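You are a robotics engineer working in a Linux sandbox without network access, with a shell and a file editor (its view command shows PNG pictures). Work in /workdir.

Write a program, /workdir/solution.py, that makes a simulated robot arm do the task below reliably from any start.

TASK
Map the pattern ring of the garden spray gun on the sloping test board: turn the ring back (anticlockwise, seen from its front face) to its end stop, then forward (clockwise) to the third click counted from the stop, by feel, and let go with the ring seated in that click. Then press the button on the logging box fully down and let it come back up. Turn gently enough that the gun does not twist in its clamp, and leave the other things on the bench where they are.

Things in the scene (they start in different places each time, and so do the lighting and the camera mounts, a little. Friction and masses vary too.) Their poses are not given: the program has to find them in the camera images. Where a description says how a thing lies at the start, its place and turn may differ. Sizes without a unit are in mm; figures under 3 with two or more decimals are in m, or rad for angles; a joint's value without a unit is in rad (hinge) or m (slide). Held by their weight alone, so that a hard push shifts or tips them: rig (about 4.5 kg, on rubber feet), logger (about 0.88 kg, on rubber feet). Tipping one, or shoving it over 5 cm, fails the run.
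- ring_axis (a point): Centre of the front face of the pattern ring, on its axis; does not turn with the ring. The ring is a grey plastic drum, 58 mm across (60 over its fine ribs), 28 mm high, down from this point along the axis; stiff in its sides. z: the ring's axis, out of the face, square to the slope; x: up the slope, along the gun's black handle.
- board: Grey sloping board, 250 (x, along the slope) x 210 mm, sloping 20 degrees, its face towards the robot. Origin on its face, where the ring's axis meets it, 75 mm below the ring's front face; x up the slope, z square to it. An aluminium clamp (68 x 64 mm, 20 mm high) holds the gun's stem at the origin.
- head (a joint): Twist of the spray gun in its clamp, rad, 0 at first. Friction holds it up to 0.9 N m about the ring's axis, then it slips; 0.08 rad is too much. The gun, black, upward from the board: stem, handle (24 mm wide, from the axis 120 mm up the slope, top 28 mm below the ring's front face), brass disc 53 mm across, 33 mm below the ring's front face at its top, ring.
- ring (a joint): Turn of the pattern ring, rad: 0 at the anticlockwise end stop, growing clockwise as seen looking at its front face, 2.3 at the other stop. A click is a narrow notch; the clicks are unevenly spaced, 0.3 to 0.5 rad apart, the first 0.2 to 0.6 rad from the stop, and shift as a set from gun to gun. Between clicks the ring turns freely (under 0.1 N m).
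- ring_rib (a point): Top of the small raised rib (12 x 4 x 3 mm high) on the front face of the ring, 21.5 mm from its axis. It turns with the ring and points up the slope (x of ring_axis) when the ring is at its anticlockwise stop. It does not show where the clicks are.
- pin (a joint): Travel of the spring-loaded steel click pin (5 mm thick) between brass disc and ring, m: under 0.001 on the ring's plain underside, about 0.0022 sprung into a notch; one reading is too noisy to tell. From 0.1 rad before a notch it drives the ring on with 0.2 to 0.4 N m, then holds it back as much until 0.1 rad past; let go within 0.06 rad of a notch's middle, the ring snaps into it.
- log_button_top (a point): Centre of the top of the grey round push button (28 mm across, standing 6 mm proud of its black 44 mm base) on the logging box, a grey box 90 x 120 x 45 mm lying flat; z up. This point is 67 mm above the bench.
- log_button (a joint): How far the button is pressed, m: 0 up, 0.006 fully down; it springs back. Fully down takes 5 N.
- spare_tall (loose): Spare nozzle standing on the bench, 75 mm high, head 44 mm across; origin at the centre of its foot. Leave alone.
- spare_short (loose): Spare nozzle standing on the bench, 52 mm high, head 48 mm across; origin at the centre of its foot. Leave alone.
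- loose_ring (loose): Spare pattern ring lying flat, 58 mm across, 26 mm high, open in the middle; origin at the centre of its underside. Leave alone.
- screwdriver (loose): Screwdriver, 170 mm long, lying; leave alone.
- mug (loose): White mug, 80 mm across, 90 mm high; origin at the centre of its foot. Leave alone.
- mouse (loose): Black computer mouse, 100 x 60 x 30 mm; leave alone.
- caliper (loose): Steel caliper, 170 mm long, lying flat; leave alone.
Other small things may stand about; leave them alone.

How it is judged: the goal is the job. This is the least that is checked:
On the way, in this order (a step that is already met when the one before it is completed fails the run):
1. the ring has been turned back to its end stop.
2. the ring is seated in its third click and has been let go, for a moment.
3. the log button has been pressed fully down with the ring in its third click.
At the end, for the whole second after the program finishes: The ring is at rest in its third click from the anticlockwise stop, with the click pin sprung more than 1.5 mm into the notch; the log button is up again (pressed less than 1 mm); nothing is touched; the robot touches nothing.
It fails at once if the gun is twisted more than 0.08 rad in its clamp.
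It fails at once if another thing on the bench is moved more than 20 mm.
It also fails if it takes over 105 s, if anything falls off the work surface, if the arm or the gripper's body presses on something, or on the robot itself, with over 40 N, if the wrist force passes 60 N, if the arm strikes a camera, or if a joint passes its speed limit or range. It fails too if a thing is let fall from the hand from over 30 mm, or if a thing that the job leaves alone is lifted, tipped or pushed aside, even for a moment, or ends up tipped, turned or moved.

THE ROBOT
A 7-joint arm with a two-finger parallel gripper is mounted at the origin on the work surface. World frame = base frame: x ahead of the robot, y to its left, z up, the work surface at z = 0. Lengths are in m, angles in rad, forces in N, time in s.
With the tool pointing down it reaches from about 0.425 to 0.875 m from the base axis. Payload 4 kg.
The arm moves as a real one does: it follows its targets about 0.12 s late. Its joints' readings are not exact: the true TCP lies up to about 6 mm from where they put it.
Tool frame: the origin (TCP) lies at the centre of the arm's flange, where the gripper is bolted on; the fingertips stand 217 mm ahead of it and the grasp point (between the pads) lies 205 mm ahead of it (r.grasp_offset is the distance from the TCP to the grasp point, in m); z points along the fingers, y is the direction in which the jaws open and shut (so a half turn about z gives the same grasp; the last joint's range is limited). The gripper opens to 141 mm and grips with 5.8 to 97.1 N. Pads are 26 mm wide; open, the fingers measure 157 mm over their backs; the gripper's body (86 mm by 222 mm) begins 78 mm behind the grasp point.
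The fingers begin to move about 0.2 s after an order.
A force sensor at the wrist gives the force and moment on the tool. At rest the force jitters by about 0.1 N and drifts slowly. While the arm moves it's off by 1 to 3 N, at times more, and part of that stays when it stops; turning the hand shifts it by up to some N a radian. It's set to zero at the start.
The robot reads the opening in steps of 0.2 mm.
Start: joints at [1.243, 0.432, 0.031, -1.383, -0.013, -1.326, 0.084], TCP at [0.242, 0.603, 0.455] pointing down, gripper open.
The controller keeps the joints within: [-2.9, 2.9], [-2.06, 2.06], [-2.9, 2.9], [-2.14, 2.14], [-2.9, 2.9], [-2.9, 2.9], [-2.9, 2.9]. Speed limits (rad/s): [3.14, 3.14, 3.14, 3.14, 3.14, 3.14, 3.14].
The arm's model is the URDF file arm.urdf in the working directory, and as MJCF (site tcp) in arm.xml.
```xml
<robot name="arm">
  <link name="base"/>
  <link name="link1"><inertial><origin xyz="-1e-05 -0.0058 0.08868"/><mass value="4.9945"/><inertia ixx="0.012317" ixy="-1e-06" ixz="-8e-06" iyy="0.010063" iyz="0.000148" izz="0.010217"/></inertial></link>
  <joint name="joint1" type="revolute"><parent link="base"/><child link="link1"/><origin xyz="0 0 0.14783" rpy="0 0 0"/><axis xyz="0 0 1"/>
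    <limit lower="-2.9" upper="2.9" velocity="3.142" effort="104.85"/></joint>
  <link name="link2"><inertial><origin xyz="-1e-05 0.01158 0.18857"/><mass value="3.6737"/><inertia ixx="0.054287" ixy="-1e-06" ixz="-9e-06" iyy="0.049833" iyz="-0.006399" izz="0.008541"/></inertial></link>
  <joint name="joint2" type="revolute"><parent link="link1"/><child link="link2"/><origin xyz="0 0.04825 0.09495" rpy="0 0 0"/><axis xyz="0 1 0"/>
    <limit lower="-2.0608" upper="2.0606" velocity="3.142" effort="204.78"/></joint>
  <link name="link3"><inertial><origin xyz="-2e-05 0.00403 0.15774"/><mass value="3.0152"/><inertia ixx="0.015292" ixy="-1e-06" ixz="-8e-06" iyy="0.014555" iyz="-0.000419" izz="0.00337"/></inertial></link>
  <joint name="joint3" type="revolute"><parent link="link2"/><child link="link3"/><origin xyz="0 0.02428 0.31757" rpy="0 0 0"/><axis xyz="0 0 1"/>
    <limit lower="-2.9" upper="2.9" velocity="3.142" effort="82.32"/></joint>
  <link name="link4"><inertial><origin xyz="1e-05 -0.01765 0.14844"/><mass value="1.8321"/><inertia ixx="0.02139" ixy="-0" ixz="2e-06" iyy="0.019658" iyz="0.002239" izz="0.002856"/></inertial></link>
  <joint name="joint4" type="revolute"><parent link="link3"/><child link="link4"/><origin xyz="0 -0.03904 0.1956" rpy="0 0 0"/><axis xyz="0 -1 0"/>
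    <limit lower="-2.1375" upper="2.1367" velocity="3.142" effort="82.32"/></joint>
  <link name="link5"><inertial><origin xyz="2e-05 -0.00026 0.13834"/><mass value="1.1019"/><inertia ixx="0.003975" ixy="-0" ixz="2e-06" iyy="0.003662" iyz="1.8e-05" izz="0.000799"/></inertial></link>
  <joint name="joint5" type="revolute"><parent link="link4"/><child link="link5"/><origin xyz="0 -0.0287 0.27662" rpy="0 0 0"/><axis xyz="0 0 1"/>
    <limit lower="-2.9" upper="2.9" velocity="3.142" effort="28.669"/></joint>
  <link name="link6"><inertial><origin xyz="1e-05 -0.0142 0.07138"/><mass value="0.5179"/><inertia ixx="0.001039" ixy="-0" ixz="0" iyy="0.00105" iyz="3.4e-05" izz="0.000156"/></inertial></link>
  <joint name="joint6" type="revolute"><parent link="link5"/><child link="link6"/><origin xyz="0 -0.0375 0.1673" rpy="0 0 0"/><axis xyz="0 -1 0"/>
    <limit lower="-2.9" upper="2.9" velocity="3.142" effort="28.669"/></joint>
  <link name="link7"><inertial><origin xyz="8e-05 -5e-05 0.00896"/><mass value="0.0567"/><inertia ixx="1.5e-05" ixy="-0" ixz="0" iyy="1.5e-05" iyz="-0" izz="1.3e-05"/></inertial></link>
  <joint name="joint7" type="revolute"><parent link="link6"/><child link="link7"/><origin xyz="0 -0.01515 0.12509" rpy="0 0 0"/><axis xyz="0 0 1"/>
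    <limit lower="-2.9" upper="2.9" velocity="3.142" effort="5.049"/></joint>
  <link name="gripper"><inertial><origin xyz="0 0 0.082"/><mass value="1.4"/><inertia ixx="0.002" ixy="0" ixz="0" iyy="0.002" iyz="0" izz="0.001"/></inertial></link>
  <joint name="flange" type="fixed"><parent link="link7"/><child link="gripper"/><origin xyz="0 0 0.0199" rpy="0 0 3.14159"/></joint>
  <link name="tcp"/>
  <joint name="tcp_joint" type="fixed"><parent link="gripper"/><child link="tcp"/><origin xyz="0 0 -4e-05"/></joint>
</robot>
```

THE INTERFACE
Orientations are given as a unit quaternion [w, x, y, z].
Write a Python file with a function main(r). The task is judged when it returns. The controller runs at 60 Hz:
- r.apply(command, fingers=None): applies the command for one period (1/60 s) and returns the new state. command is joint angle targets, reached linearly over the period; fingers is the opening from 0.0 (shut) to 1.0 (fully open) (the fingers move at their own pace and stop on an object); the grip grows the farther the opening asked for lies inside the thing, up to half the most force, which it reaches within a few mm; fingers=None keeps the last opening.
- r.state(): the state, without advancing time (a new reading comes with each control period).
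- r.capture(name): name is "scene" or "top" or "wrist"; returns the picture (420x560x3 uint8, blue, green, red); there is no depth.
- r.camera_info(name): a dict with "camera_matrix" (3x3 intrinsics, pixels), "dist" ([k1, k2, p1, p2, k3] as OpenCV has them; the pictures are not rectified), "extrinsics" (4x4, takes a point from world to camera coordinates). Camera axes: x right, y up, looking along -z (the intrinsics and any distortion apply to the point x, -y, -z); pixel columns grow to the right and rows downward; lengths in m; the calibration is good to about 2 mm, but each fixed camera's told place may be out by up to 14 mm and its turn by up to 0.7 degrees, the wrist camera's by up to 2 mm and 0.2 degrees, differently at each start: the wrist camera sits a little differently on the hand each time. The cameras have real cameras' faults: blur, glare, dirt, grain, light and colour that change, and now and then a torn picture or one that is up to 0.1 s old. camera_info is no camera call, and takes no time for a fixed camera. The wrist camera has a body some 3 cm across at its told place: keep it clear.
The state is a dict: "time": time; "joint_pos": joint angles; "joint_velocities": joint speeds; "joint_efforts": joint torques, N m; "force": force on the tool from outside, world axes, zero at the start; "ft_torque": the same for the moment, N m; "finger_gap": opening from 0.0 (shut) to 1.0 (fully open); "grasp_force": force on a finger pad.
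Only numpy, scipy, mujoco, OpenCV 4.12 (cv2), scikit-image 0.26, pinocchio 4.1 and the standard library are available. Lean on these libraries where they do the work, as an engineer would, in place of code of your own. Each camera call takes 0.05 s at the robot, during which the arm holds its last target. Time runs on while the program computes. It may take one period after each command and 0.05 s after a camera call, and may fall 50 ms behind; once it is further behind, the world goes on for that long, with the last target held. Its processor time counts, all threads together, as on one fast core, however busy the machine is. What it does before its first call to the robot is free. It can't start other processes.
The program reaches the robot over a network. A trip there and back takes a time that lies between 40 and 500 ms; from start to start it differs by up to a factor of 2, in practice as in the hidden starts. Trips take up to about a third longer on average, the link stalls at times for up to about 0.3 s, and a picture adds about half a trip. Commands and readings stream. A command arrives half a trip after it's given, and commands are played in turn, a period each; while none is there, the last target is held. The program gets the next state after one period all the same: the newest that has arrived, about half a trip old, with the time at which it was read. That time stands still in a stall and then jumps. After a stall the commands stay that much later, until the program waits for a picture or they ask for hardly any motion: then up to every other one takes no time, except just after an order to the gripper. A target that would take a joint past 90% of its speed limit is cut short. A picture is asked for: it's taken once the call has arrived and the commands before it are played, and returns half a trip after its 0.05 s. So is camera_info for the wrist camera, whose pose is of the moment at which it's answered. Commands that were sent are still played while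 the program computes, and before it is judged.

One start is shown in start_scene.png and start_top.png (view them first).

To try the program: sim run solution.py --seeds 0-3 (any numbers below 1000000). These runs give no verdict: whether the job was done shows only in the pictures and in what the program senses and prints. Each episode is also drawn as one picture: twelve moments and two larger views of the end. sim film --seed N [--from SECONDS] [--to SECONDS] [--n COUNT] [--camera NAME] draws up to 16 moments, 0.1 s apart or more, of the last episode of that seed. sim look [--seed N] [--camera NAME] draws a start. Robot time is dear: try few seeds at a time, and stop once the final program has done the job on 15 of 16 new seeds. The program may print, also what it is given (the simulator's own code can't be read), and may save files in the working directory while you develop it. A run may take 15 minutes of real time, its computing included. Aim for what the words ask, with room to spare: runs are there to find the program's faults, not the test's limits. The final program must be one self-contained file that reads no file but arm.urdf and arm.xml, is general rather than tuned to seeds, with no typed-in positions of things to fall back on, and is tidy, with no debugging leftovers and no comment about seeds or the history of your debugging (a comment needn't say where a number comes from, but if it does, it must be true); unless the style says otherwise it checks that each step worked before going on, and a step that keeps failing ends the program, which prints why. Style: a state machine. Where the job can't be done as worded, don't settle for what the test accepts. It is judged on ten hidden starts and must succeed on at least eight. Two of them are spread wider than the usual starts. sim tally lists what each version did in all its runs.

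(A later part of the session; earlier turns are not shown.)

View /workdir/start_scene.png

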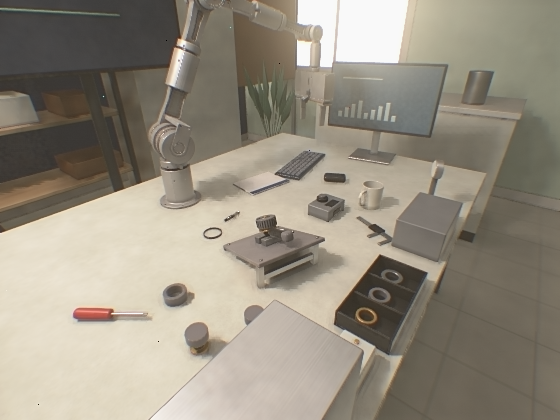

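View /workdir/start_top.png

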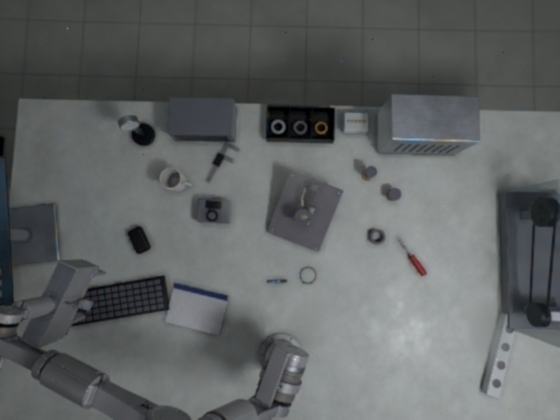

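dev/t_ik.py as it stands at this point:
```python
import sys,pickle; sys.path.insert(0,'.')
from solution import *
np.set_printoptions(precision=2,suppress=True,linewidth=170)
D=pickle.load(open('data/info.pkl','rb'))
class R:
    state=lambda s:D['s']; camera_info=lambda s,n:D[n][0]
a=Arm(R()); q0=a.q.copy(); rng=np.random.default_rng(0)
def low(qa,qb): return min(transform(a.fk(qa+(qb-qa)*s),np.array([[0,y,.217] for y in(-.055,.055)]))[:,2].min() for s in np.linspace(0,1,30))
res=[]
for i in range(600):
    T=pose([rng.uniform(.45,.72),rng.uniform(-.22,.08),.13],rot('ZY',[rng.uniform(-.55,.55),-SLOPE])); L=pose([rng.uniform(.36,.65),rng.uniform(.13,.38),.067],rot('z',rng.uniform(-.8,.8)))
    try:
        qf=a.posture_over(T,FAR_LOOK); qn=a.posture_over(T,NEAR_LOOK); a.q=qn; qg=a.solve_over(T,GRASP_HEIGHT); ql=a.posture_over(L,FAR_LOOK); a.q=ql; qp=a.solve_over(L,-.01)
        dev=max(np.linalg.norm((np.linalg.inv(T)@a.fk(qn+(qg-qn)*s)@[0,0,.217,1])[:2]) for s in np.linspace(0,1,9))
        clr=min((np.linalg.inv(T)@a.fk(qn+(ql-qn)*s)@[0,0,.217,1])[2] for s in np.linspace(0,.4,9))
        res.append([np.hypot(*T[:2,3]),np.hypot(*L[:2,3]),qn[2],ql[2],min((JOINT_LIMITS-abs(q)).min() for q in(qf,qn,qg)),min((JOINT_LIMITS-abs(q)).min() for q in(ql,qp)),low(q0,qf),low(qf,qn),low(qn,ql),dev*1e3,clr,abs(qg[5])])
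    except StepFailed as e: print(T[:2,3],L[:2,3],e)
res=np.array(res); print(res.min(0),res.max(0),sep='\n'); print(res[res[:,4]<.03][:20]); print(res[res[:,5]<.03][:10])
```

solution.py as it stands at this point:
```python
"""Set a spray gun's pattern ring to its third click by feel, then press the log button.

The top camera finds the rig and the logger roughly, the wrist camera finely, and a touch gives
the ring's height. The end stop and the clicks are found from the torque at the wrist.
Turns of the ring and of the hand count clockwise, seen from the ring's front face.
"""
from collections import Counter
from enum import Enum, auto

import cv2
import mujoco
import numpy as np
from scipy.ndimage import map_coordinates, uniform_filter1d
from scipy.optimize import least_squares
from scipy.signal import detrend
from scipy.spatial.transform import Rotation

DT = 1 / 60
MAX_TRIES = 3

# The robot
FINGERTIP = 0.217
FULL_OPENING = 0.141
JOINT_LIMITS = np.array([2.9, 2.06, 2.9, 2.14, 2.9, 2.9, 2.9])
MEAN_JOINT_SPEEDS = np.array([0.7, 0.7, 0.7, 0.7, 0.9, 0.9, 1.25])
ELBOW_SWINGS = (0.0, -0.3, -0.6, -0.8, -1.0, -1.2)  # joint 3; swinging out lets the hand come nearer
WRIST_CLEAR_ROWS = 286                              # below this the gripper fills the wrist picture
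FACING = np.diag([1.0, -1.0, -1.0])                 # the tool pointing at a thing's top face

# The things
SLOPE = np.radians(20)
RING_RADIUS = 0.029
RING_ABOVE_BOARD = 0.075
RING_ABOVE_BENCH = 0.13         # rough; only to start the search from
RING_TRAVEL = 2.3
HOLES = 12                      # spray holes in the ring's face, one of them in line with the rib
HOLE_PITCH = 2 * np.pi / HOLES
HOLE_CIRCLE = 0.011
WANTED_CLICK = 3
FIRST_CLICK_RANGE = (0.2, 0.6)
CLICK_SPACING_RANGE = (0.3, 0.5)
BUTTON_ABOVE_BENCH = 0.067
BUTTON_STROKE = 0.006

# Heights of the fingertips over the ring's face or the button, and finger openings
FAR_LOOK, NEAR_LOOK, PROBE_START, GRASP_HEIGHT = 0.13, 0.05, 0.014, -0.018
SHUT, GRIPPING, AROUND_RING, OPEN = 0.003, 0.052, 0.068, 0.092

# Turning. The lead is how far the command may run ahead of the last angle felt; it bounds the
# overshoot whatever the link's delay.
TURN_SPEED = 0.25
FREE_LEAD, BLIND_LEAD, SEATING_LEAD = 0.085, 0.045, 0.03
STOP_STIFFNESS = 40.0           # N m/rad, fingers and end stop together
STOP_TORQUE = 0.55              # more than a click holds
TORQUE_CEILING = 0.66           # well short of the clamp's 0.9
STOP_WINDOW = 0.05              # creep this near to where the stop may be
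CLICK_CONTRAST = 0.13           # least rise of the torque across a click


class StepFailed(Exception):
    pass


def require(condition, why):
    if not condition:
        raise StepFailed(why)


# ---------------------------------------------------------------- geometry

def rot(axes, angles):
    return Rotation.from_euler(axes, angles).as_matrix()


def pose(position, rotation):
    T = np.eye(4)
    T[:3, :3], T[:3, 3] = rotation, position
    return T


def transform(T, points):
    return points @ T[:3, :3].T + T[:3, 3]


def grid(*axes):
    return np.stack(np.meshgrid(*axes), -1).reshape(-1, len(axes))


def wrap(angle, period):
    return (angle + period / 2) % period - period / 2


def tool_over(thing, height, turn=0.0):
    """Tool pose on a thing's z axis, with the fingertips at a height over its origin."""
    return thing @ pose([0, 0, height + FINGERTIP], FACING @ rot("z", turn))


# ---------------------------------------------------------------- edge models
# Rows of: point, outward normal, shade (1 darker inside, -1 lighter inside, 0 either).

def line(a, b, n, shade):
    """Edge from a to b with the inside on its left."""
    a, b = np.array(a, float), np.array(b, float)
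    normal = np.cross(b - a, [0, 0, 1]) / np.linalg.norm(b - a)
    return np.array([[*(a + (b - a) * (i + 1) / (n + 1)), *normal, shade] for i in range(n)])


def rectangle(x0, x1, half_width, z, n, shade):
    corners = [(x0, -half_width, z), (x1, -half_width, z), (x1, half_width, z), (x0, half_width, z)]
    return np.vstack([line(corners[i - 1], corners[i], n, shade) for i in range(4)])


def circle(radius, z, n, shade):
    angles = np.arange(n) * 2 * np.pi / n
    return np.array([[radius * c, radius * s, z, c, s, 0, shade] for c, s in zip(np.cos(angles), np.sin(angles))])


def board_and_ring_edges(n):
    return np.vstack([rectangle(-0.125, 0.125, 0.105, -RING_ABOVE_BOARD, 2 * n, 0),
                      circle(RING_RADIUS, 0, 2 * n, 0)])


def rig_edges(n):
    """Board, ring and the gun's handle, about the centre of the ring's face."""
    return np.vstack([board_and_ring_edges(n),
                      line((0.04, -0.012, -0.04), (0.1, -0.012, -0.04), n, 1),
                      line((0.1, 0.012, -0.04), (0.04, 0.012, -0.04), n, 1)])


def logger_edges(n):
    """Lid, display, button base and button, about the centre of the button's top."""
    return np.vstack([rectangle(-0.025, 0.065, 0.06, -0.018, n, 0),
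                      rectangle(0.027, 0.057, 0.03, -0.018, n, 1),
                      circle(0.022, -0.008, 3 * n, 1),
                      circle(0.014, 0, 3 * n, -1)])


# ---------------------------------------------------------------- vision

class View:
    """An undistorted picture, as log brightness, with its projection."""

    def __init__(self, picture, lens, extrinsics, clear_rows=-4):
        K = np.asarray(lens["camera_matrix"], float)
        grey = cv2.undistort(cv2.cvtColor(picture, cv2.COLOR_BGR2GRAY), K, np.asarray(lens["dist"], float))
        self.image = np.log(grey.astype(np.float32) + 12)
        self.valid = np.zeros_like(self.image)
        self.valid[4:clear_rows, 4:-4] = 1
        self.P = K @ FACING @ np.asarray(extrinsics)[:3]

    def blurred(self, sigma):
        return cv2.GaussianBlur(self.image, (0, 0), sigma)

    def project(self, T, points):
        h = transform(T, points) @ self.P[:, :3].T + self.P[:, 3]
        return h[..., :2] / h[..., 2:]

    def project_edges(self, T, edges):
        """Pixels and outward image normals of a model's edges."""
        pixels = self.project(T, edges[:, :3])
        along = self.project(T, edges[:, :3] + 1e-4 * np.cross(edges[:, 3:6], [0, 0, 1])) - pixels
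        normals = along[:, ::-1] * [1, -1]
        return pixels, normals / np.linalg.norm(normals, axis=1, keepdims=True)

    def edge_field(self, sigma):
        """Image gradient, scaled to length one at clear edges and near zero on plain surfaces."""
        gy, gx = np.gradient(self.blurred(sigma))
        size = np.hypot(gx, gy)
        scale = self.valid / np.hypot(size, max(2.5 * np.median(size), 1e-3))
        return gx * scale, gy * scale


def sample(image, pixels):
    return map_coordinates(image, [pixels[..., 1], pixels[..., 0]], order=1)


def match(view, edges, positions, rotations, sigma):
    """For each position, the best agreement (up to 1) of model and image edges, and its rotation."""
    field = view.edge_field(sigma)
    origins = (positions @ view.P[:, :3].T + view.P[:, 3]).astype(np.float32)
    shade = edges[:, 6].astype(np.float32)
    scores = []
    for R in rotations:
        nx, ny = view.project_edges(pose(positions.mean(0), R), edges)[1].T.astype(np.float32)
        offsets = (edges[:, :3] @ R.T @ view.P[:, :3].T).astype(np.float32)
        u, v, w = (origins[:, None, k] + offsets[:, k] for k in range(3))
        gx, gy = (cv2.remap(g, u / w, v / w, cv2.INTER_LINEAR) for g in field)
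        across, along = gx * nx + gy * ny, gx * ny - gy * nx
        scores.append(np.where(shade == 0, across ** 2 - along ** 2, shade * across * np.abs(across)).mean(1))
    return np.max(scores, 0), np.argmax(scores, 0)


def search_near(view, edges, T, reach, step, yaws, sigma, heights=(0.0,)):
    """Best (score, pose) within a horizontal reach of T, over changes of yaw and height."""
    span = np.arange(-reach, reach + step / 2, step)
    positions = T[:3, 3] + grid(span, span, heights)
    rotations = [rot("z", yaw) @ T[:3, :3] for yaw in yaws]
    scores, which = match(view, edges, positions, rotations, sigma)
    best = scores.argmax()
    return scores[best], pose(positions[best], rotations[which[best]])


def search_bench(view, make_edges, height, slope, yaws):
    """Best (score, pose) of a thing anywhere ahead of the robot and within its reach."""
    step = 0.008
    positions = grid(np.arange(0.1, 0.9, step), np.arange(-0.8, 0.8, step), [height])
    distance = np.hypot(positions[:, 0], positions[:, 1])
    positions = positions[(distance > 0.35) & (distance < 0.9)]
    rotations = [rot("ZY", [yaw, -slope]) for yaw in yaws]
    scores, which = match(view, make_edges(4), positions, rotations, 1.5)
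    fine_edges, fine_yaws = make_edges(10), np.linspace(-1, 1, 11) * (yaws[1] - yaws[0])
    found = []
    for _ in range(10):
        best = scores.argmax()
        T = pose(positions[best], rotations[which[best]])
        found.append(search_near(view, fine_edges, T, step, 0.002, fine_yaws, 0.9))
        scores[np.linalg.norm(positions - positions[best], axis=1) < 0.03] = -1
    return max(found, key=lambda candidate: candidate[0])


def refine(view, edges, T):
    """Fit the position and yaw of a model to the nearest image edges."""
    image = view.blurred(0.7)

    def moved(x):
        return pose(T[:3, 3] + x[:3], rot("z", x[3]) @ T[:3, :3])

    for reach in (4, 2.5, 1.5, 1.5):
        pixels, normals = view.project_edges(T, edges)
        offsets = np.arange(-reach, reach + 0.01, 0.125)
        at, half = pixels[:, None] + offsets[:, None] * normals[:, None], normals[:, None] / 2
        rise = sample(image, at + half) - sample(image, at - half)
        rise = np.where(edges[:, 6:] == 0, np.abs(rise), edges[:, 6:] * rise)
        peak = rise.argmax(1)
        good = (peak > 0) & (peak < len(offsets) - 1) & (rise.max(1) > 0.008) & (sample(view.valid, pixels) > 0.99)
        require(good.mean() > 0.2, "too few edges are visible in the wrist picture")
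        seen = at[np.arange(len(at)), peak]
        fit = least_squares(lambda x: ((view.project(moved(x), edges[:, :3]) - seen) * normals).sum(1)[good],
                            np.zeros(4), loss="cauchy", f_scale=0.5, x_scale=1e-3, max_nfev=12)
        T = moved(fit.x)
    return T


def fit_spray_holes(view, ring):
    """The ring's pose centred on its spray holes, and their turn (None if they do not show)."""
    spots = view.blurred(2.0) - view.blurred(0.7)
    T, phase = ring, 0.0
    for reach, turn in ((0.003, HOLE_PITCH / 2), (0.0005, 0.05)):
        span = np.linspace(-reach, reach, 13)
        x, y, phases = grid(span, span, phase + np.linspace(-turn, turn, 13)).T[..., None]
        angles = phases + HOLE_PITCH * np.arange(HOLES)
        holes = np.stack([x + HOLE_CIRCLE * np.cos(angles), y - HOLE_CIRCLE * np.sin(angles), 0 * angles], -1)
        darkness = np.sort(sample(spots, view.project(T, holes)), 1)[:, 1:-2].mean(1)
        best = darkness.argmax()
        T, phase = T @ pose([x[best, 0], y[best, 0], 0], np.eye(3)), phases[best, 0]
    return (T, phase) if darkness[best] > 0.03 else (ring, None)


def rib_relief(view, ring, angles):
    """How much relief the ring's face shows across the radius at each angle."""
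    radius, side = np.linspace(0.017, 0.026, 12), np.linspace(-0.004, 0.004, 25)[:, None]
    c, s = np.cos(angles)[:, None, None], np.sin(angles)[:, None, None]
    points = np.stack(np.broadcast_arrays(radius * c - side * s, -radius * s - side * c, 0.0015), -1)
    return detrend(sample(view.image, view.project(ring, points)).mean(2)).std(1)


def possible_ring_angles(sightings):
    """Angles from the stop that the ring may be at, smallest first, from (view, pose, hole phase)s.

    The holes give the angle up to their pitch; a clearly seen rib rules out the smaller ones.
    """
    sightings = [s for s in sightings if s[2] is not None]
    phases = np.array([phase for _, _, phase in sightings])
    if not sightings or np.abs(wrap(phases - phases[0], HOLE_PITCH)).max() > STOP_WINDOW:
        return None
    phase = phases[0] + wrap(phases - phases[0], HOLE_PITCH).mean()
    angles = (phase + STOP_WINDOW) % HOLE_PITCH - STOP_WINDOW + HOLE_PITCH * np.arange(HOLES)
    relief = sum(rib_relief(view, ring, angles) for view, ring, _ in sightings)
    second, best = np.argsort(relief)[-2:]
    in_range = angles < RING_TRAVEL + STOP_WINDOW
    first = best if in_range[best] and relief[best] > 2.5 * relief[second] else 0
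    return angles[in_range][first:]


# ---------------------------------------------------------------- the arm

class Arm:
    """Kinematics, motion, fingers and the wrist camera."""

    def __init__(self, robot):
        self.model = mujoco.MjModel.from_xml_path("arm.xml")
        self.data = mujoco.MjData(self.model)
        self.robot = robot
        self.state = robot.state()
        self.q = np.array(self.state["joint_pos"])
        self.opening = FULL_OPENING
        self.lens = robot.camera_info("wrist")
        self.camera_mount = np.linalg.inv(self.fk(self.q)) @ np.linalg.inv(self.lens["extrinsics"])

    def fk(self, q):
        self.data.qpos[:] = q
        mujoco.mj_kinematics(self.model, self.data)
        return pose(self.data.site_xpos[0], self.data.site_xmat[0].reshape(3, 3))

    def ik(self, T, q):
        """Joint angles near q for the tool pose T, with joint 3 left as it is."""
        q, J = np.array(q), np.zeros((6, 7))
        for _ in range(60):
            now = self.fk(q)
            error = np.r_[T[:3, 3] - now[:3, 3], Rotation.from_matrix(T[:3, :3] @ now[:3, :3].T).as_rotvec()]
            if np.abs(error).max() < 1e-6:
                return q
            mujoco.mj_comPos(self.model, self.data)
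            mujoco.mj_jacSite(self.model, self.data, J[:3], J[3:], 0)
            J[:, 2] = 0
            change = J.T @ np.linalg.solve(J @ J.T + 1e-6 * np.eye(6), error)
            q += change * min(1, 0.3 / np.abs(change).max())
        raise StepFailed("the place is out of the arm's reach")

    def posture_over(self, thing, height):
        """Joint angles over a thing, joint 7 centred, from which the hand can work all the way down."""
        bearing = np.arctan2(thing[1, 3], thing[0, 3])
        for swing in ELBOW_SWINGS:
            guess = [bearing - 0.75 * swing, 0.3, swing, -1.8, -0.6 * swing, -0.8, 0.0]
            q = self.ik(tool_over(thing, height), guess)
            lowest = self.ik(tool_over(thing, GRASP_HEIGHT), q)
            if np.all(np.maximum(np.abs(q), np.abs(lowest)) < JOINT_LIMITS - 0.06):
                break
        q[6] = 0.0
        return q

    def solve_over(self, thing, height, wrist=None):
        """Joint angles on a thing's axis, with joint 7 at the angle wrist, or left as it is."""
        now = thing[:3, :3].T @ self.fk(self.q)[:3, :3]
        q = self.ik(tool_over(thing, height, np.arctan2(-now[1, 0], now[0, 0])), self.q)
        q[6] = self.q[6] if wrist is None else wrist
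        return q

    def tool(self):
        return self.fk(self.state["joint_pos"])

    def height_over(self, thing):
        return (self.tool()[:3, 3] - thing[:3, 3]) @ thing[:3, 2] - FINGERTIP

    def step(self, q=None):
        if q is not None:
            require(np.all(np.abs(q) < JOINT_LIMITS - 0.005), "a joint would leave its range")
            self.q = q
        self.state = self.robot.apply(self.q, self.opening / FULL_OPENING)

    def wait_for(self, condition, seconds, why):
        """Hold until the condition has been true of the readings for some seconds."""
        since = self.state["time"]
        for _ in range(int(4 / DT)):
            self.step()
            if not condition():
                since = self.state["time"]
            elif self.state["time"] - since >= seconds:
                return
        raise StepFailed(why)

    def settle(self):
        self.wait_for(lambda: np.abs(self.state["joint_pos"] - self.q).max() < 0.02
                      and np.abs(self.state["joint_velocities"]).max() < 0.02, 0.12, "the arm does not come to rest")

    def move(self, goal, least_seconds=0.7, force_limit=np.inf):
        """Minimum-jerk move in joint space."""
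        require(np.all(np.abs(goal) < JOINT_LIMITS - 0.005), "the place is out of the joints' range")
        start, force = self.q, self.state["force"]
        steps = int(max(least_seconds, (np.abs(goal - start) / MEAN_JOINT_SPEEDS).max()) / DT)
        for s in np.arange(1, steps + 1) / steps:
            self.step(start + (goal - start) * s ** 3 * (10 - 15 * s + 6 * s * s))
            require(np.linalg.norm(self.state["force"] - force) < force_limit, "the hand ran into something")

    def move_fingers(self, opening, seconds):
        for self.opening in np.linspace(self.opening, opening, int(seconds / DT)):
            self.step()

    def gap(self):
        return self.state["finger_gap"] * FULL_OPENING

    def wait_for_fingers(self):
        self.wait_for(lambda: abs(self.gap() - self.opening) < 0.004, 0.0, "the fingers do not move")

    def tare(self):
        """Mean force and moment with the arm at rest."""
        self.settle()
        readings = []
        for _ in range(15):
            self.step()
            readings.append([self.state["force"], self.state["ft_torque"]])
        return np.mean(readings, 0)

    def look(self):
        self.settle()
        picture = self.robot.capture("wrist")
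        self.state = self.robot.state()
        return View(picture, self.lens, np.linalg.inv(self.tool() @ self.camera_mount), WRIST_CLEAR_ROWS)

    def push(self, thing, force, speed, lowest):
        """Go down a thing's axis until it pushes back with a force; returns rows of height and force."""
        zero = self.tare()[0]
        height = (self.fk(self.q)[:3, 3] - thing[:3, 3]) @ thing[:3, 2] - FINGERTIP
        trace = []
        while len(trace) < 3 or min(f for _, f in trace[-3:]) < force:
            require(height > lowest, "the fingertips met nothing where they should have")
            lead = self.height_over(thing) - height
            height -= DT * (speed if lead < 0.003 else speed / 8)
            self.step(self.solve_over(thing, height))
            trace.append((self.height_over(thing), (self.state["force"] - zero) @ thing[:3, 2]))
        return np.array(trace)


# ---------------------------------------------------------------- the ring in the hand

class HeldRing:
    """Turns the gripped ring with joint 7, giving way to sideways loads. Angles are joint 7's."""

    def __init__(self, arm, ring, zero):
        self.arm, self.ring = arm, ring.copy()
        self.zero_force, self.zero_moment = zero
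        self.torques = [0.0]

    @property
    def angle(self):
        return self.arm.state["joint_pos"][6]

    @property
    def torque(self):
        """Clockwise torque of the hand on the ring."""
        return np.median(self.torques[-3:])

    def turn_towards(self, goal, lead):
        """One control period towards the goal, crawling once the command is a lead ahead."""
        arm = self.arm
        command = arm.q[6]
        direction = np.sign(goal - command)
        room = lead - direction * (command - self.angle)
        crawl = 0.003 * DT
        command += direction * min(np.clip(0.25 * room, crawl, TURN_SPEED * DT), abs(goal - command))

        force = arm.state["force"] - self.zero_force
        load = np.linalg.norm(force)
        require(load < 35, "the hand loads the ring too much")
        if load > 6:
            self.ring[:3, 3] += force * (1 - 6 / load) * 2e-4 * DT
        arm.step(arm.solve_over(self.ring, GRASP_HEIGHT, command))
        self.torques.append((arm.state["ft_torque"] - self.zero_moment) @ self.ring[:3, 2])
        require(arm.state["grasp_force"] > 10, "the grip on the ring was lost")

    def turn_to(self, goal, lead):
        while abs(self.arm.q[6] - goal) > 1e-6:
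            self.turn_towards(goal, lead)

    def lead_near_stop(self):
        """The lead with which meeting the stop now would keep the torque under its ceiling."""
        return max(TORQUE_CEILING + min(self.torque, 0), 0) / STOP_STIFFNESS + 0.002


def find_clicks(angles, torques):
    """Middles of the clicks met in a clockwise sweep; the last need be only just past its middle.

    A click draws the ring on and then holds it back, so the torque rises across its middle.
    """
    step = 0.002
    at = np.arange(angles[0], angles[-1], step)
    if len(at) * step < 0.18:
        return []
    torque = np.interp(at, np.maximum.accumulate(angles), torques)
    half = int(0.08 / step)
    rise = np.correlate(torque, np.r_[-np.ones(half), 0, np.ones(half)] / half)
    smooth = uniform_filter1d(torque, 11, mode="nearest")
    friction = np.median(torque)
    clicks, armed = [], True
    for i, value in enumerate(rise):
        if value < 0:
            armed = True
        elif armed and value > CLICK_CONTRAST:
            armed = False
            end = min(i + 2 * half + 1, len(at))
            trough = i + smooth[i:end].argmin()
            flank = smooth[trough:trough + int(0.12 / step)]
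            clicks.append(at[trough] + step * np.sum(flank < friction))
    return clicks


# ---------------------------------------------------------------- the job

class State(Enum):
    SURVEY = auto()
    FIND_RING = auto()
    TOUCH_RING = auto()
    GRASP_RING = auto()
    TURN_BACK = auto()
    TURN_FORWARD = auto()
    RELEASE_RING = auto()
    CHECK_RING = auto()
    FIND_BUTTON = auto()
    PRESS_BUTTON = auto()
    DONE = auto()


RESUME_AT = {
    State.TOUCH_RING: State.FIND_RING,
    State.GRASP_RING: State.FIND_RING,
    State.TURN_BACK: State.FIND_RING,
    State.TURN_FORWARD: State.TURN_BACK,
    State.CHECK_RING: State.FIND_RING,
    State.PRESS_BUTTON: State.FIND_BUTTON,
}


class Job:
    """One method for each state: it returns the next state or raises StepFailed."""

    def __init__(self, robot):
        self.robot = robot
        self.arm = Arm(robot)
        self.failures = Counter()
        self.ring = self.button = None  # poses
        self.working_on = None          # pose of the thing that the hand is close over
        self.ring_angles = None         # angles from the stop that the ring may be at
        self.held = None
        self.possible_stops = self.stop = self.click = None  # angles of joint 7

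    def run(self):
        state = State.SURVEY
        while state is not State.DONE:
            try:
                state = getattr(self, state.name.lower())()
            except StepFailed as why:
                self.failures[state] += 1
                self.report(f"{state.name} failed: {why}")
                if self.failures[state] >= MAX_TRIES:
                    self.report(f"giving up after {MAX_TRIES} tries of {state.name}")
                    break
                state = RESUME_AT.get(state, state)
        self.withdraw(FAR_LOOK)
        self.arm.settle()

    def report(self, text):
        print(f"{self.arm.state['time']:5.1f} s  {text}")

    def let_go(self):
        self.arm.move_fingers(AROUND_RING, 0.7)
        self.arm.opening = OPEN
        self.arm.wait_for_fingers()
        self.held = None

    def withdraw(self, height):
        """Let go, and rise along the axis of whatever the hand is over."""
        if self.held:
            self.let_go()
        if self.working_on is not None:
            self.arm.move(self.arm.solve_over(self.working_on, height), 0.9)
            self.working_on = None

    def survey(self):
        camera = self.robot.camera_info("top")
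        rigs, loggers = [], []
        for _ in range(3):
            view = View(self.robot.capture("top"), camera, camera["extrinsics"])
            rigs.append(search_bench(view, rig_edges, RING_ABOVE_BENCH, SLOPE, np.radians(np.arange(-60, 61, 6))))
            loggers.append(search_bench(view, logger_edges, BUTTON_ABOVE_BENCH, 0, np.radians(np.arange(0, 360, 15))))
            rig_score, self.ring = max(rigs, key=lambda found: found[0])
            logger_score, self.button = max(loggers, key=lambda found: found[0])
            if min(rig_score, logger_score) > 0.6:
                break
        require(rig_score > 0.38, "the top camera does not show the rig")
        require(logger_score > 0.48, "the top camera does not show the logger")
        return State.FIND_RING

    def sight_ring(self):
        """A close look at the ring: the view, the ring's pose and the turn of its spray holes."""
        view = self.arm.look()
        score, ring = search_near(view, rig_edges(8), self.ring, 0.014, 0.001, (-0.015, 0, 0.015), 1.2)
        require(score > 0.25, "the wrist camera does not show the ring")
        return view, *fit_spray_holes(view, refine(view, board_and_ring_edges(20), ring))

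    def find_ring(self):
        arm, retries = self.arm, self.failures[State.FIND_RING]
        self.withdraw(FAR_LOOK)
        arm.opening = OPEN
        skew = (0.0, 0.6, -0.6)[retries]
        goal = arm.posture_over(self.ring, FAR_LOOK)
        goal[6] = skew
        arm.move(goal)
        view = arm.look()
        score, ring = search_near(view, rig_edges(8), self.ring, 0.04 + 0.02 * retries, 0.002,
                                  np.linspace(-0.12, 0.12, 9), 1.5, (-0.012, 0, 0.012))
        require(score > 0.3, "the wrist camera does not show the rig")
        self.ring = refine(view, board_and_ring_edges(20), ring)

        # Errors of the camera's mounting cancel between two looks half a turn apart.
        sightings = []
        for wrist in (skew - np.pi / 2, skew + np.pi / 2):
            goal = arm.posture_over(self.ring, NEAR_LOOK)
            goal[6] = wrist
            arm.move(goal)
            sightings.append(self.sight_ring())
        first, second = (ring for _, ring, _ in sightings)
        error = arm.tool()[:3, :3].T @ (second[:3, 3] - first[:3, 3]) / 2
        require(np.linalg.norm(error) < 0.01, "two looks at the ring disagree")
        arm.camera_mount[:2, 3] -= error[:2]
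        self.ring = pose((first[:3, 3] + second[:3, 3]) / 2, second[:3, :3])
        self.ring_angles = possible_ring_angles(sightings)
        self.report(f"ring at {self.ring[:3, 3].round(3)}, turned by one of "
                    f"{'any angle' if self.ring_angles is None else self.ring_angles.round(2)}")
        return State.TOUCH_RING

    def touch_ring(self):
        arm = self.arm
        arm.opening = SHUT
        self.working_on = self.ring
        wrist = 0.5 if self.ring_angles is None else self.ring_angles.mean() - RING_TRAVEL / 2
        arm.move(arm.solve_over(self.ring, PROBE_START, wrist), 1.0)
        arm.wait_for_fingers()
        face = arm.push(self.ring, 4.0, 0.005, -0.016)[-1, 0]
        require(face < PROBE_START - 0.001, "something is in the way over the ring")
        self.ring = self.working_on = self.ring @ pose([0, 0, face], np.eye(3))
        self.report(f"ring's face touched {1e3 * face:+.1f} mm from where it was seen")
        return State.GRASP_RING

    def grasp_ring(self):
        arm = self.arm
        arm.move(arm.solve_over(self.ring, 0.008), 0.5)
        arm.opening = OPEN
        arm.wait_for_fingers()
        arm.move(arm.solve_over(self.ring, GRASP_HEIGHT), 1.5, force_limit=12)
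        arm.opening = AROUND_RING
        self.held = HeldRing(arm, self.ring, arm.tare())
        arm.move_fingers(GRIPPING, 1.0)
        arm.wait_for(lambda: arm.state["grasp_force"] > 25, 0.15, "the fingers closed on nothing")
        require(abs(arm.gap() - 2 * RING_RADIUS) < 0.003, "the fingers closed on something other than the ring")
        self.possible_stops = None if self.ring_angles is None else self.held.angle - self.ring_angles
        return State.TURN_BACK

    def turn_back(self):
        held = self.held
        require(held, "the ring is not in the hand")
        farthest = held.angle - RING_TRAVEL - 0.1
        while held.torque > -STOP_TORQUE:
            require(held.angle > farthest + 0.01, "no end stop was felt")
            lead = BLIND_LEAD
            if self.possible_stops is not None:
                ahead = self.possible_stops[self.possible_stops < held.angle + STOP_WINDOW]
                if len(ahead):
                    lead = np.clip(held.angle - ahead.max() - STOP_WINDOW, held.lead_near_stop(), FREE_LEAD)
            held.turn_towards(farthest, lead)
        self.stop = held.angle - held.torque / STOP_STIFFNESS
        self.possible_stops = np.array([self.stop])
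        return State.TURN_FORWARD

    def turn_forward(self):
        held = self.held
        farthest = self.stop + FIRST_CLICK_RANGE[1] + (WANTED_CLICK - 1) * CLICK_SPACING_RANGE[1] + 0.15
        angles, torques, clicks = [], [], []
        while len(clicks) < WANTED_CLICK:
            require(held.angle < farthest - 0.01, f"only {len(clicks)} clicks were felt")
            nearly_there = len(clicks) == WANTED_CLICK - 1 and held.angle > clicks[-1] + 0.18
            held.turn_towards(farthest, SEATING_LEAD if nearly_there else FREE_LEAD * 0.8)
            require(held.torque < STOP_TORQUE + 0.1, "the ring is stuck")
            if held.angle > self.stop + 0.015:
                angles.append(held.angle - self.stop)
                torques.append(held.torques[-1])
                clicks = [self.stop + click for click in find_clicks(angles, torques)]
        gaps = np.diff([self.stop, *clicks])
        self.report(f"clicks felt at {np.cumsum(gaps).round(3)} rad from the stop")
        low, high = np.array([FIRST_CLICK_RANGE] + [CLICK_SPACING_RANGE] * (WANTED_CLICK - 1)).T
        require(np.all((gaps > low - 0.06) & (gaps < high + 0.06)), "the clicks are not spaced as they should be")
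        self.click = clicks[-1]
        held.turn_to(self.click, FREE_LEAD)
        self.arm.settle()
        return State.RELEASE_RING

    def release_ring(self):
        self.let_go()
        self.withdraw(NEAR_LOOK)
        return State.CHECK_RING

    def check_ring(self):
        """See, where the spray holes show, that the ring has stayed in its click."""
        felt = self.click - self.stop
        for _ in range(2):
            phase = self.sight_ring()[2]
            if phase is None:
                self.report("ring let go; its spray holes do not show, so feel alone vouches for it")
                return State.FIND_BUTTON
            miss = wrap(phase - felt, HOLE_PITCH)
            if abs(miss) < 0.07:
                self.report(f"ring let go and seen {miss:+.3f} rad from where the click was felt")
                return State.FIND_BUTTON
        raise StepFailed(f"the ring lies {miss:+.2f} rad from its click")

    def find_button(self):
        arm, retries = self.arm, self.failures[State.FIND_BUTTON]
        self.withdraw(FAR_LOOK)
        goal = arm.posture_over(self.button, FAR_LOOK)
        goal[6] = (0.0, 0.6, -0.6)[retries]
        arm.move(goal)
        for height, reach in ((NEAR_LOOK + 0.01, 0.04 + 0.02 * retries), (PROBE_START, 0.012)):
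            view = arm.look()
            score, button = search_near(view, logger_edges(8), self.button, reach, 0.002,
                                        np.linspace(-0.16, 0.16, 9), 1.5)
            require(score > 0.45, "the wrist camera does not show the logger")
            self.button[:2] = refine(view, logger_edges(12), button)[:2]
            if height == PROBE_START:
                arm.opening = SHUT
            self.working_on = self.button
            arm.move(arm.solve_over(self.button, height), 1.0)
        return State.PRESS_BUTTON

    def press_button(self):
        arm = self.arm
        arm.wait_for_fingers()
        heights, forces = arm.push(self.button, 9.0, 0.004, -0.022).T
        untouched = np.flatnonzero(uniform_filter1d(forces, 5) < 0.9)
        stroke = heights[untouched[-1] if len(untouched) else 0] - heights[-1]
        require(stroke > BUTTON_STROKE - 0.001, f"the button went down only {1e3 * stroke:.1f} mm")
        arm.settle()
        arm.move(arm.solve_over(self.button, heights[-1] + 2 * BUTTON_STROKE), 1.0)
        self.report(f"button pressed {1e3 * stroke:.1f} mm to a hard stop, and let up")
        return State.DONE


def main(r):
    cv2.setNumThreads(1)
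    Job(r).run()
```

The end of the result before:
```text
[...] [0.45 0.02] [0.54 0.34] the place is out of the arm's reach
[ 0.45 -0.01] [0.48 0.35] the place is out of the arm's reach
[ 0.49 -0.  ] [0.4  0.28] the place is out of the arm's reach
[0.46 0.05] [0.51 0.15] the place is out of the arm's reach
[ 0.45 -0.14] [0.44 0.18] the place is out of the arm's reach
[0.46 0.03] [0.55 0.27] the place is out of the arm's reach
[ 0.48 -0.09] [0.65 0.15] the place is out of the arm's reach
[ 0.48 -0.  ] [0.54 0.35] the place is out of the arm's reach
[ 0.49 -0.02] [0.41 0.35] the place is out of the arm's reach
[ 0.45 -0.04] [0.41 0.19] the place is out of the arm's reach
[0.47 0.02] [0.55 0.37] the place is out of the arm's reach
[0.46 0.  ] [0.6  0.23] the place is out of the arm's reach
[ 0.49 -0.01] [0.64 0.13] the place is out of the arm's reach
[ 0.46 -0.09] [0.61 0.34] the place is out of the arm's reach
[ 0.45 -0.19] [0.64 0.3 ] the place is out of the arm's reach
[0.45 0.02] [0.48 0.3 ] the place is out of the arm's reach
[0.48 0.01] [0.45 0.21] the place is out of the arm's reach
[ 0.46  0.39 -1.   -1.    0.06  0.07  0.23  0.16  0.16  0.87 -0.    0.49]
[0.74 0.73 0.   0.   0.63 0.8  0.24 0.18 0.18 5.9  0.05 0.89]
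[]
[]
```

```bash
cd /workdir; python3 - <<'E'
s=open('solution.py').read()
def rep(a,b,n=1):
    global s
    assert s.count(a)>=1,a
    s=s.replace(a,b)
rep('''ELBOW_SWINGS = (0.0, -0.3, -0.6, -0.8, -1.0, -1.2)  # joint 3; swinging out lets the hand come nearer
WRIST_CLEAR_ROWS = 286                              # below this the gripper fills the wrist picture
FACING = np.diag([1.0, -1.0, -1.0])                 # the tool pointing at a thing's top face
''','''WRIST_CLEAR_ROWS = 286                  # below this the gripper fills the wrist picture
FACING = np.diag([1.0, -1.0, -1.0])     # the tool pointing at a thing's top face
''')
a=s.index('    def ik(self'); b=s.index('    def solve_over')
s=s[:a]+'''    def ik(self, T, q):
        """Joint angles near q for the tool pose T."""
        q, J = np.array(q), np.zeros((6, 7))
        for _ in range(60):
            error = pose_error(self.fk(q), T)
            if np.abs(error).max() < 1e-6:
                return q
            mujoco.mj_comPos(self.model, self.data)
            mujoco.mj_jacSite(self.model, self.data, J[:3], J[3:], 0)
            change = J.T @ np.linalg.solve(J @ J.T + 1e-6 * np.eye(6), error)
            q += change * min(1, 0.3 / np.abs(change).max())
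        raise StepFailed("the place is out of the arm's reach")

    def posture_over(self, thing, height, wrist):
        """Joint angles over a thing from which the hand can work all the way down to it.

        Near the base the elbow is swung out to the side, which keeps joint 4 off its limit.
        """
        lowest = tool_over(thing, GRASP_HEIGHT)
        easy = np.array([np.arctan2(thing[1, 3], thing[0, 3]) + 0.15, 0.3, -0.2, -1.8, 0.0, -0.8, 0.0])
        bounds = JOINT_LIMITS - 0.07
        q = least_squares(lambda q: np.r_[100 * pose_error(self.fk(q), lowest), q - easy],
                          easy, bounds=(-bounds, bounds)).x
        for h in np.linspace(GRASP_HEIGHT, height, 8):
            q = self.ik(tool_over(thing, h), q)
        q[6] = wrist
        return q

'''+s[b:]
rep('''def grid(''','''def pose_error(now, goal):
    return np.r_[goal[:3, 3] - now[:3, 3], Rotation.from_matrix(goal[:3, :3] @ now[:3, :3].T).as_rotvec()]


def height_over(thing, tool):
    """Height of the fingertips along a thing's z axis."""
    return (tool[:3, 3] - thing[:3, 3]) @ thing[:3, 2] - FINGERTIP


def minimum_jerk(seconds):
    steps = int(seconds / DT)
    s = np.arange(1, steps + 1) / steps
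    return s ** 3 * (10 - 15 * s + 6 * s * s)


def grid(''')
rep('''    def height_over(self, thing):
        return (self.tool()[:3, 3] - thing[:3, 3]) @ thing[:3, 2] - FINGERTIP

''','')
a=s.index('    def move(self'); b=s.index('    def move_fingers')
s=s[:a]+'''    def move(self, goal, least_seconds=0.9):
        """Free move, in joint space."""
        require(np.all(np.abs(goal) < JOINT_LIMITS - 0.005), "the place is out of the joints' range")
        start = self.q
        for s in minimum_jerk(max(least_seconds, (np.abs(goal - start) / MEAN_JOINT_SPEEDS).max())):
            self.step(start + (goal - start) * s)

    def glide(self, thing, height, seconds, force_limit=np.inf):
        """Straight move along a thing's axis."""
        start, force = height_over(thing, self.fk(self.q)), self.state["force"]
        for s in minimum_jerk(seconds):
            self.step(self.solve_over(thing, start + (height - start) * s))
            require(np.linalg.norm(self.state["force"] - force) < force_limit, "the hand ran into something")

'''+s[b:]
rep("height = (self.fk(self.q)[:3, 3] - thing[:3, 3]) @ thing[:3, 2] - FINGERTIP","height = height_over(thing, self.fk(self.q))")
rep("self.height_over(thing)","height_over(thing, self.tool())")
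rep("self.arm.move(self.arm.solve_over(self.working_on, height), 0.9)","self.arm.glide(self.working_on, height, 1.0)")
rep('''        goal = arm.posture_over(self.ring, FAR_LOOK)
        goal[6] = skew
        arm.move(goal)
''','''        arm.move(arm.posture_over(self.ring, FAR_LOOK, skew))
''')
rep('''            goal = arm.posture_over(self.ring, NEAR_LOOK)
            goal[6] = wrist
            arm.move(goal)
''','''            arm.move(arm.posture_over(self.ring, NEAR_LOOK, wrist))
            self.working_on = self.ring
''')
rep('''        self.working_on = self.ring
        wrist = 0.5''','''        wrist = 0.5''')
rep("arm.move(arm.solve_over(self.ring, 0.008), 0.5)","arm.glide(self.ring, 0.008, 0.5)")
rep("arm.move(arm.solve_over(self.ring, GRASP_HEIGHT), 1.5, force_limit=12)","arm.glide(self.ring, GRASP_HEIGHT, 1.5, force_limit=12)")
rep("        self.withdraw(NEAR_LOOK)\n","        self.arm.glide(self.ring, NEAR_LOOK, 1.0)\n")
rep('''        goal = arm.posture_over(self.button, FAR_LOOK)
        goal[6] = (0.0, 0.6, -0.6)[retries]
        arm.move(goal)
        for height, reach in ((NEAR_LOOK + 0.01, 0.04 + 0.02 * retries), (PROBE_START, 0.012)):
''','''        arm.opening = OPEN
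        for height, reach in ((FAR_LOOK, 0.04 + 0.02 * retries), (NEAR_LOOK, 0.012)):
            arm.move(arm.posture_over(self.button, height, RETRY_SKEWS[retries]))
            self.working_on = self.button
''')
rep('''            if height == PROBE_START:
                arm.opening = SHUT
            self.working_on = self.button
            arm.move(arm.solve_over(self.button, height), 1.0)
''','')
rep("(0.0, 0.6, -0.6)[retries]","RETRY_SKEWS[retries]")
rep("MAX_TRIES = 3\n","MAX_TRIES = 3\nRETRY_SKEWS = (0.0, 0.6, -0.6)  # each try at finding a thing looks with the hand turned differently\n")
rep('''        arm.wait_for_fingers()
        heights, forces''','''        arm.opening = SHUT
        arm.move(arm.solve_over(self.button, PROBE_START))
        arm.wait_for_fingers()
        heights, forces''')
rep("arm.move(arm.solve_over(self.button, heights[-1] + 2 * BUTTON_STROKE), 1.0)","arm.glide(self.button, heights[-1] + 2 * BUTTON_STROKE, 1.0)")
rep("self.withdraw(FAR_LOOK)","self.withdraw()"); rep("def withdraw(self, height)","def withdraw(self)"); rep("self.working_on, height, 1.0","self.working_on, FAR_LOOK, 1.0")
rep("self.ring = pose((first","self.ring = self.working_on = pose((first")
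open('solution.py','w').write(s)
t=open('dev/t_ik.py').read()
t=t.replace("FAR_LOOK)","FAR_LOOK,0)").replace("NEAR_LOOK)","NEAR_LOOK,0)").replace("a.q=qn; qg=a.solve_over(T,GRASP_HEIGHT);","a.q=qn\n        for h in np.linspace(NEAR_LOOK,GRASP_HEIGHT-.008,10): a.q=qg=a.solve_over(T,h)\n        pass;").replace("low(qn,ql)","low(qf,ql)").replace("qn+(ql-qn)","qf+(ql-qf)").replace("uniform(.45,","uniform(.43,")
open('dev/t_ik.py','w').write(t)
E
time python3 dev/t_ik.py
```

```text
[ 0.43  0.39 -1.71 -1.14  0.02  0.07  0.12  0.16  0.12  1.08  0.01  0.48]
[0.74 0.73 0.24 0.05 0.58 0.86 0.24 0.18 0.2  4.25 0.13 0.95]
[[ 0.43  0.63 -1.66 -0.18  0.03  0.52  0.15  0.16  0.15  1.91  0.03  0.95]
 [ 0.44  0.65 -1.68 -0.09  0.03  0.57  0.14  0.16  0.13  1.92  0.02  0.92]
 [ 0.43  0.73 -1.69 -0.17  0.02  0.83  0.14  0.16  0.15  1.94  0.02  0.95]
 [ 0.43  0.63 -1.68 -0.34  0.03  0.57  0.14  0.16  0.15  1.91  0.04  0.93]]
[]

real	0m17.957s
user	0m18.479s
sys	0m0.055s
```

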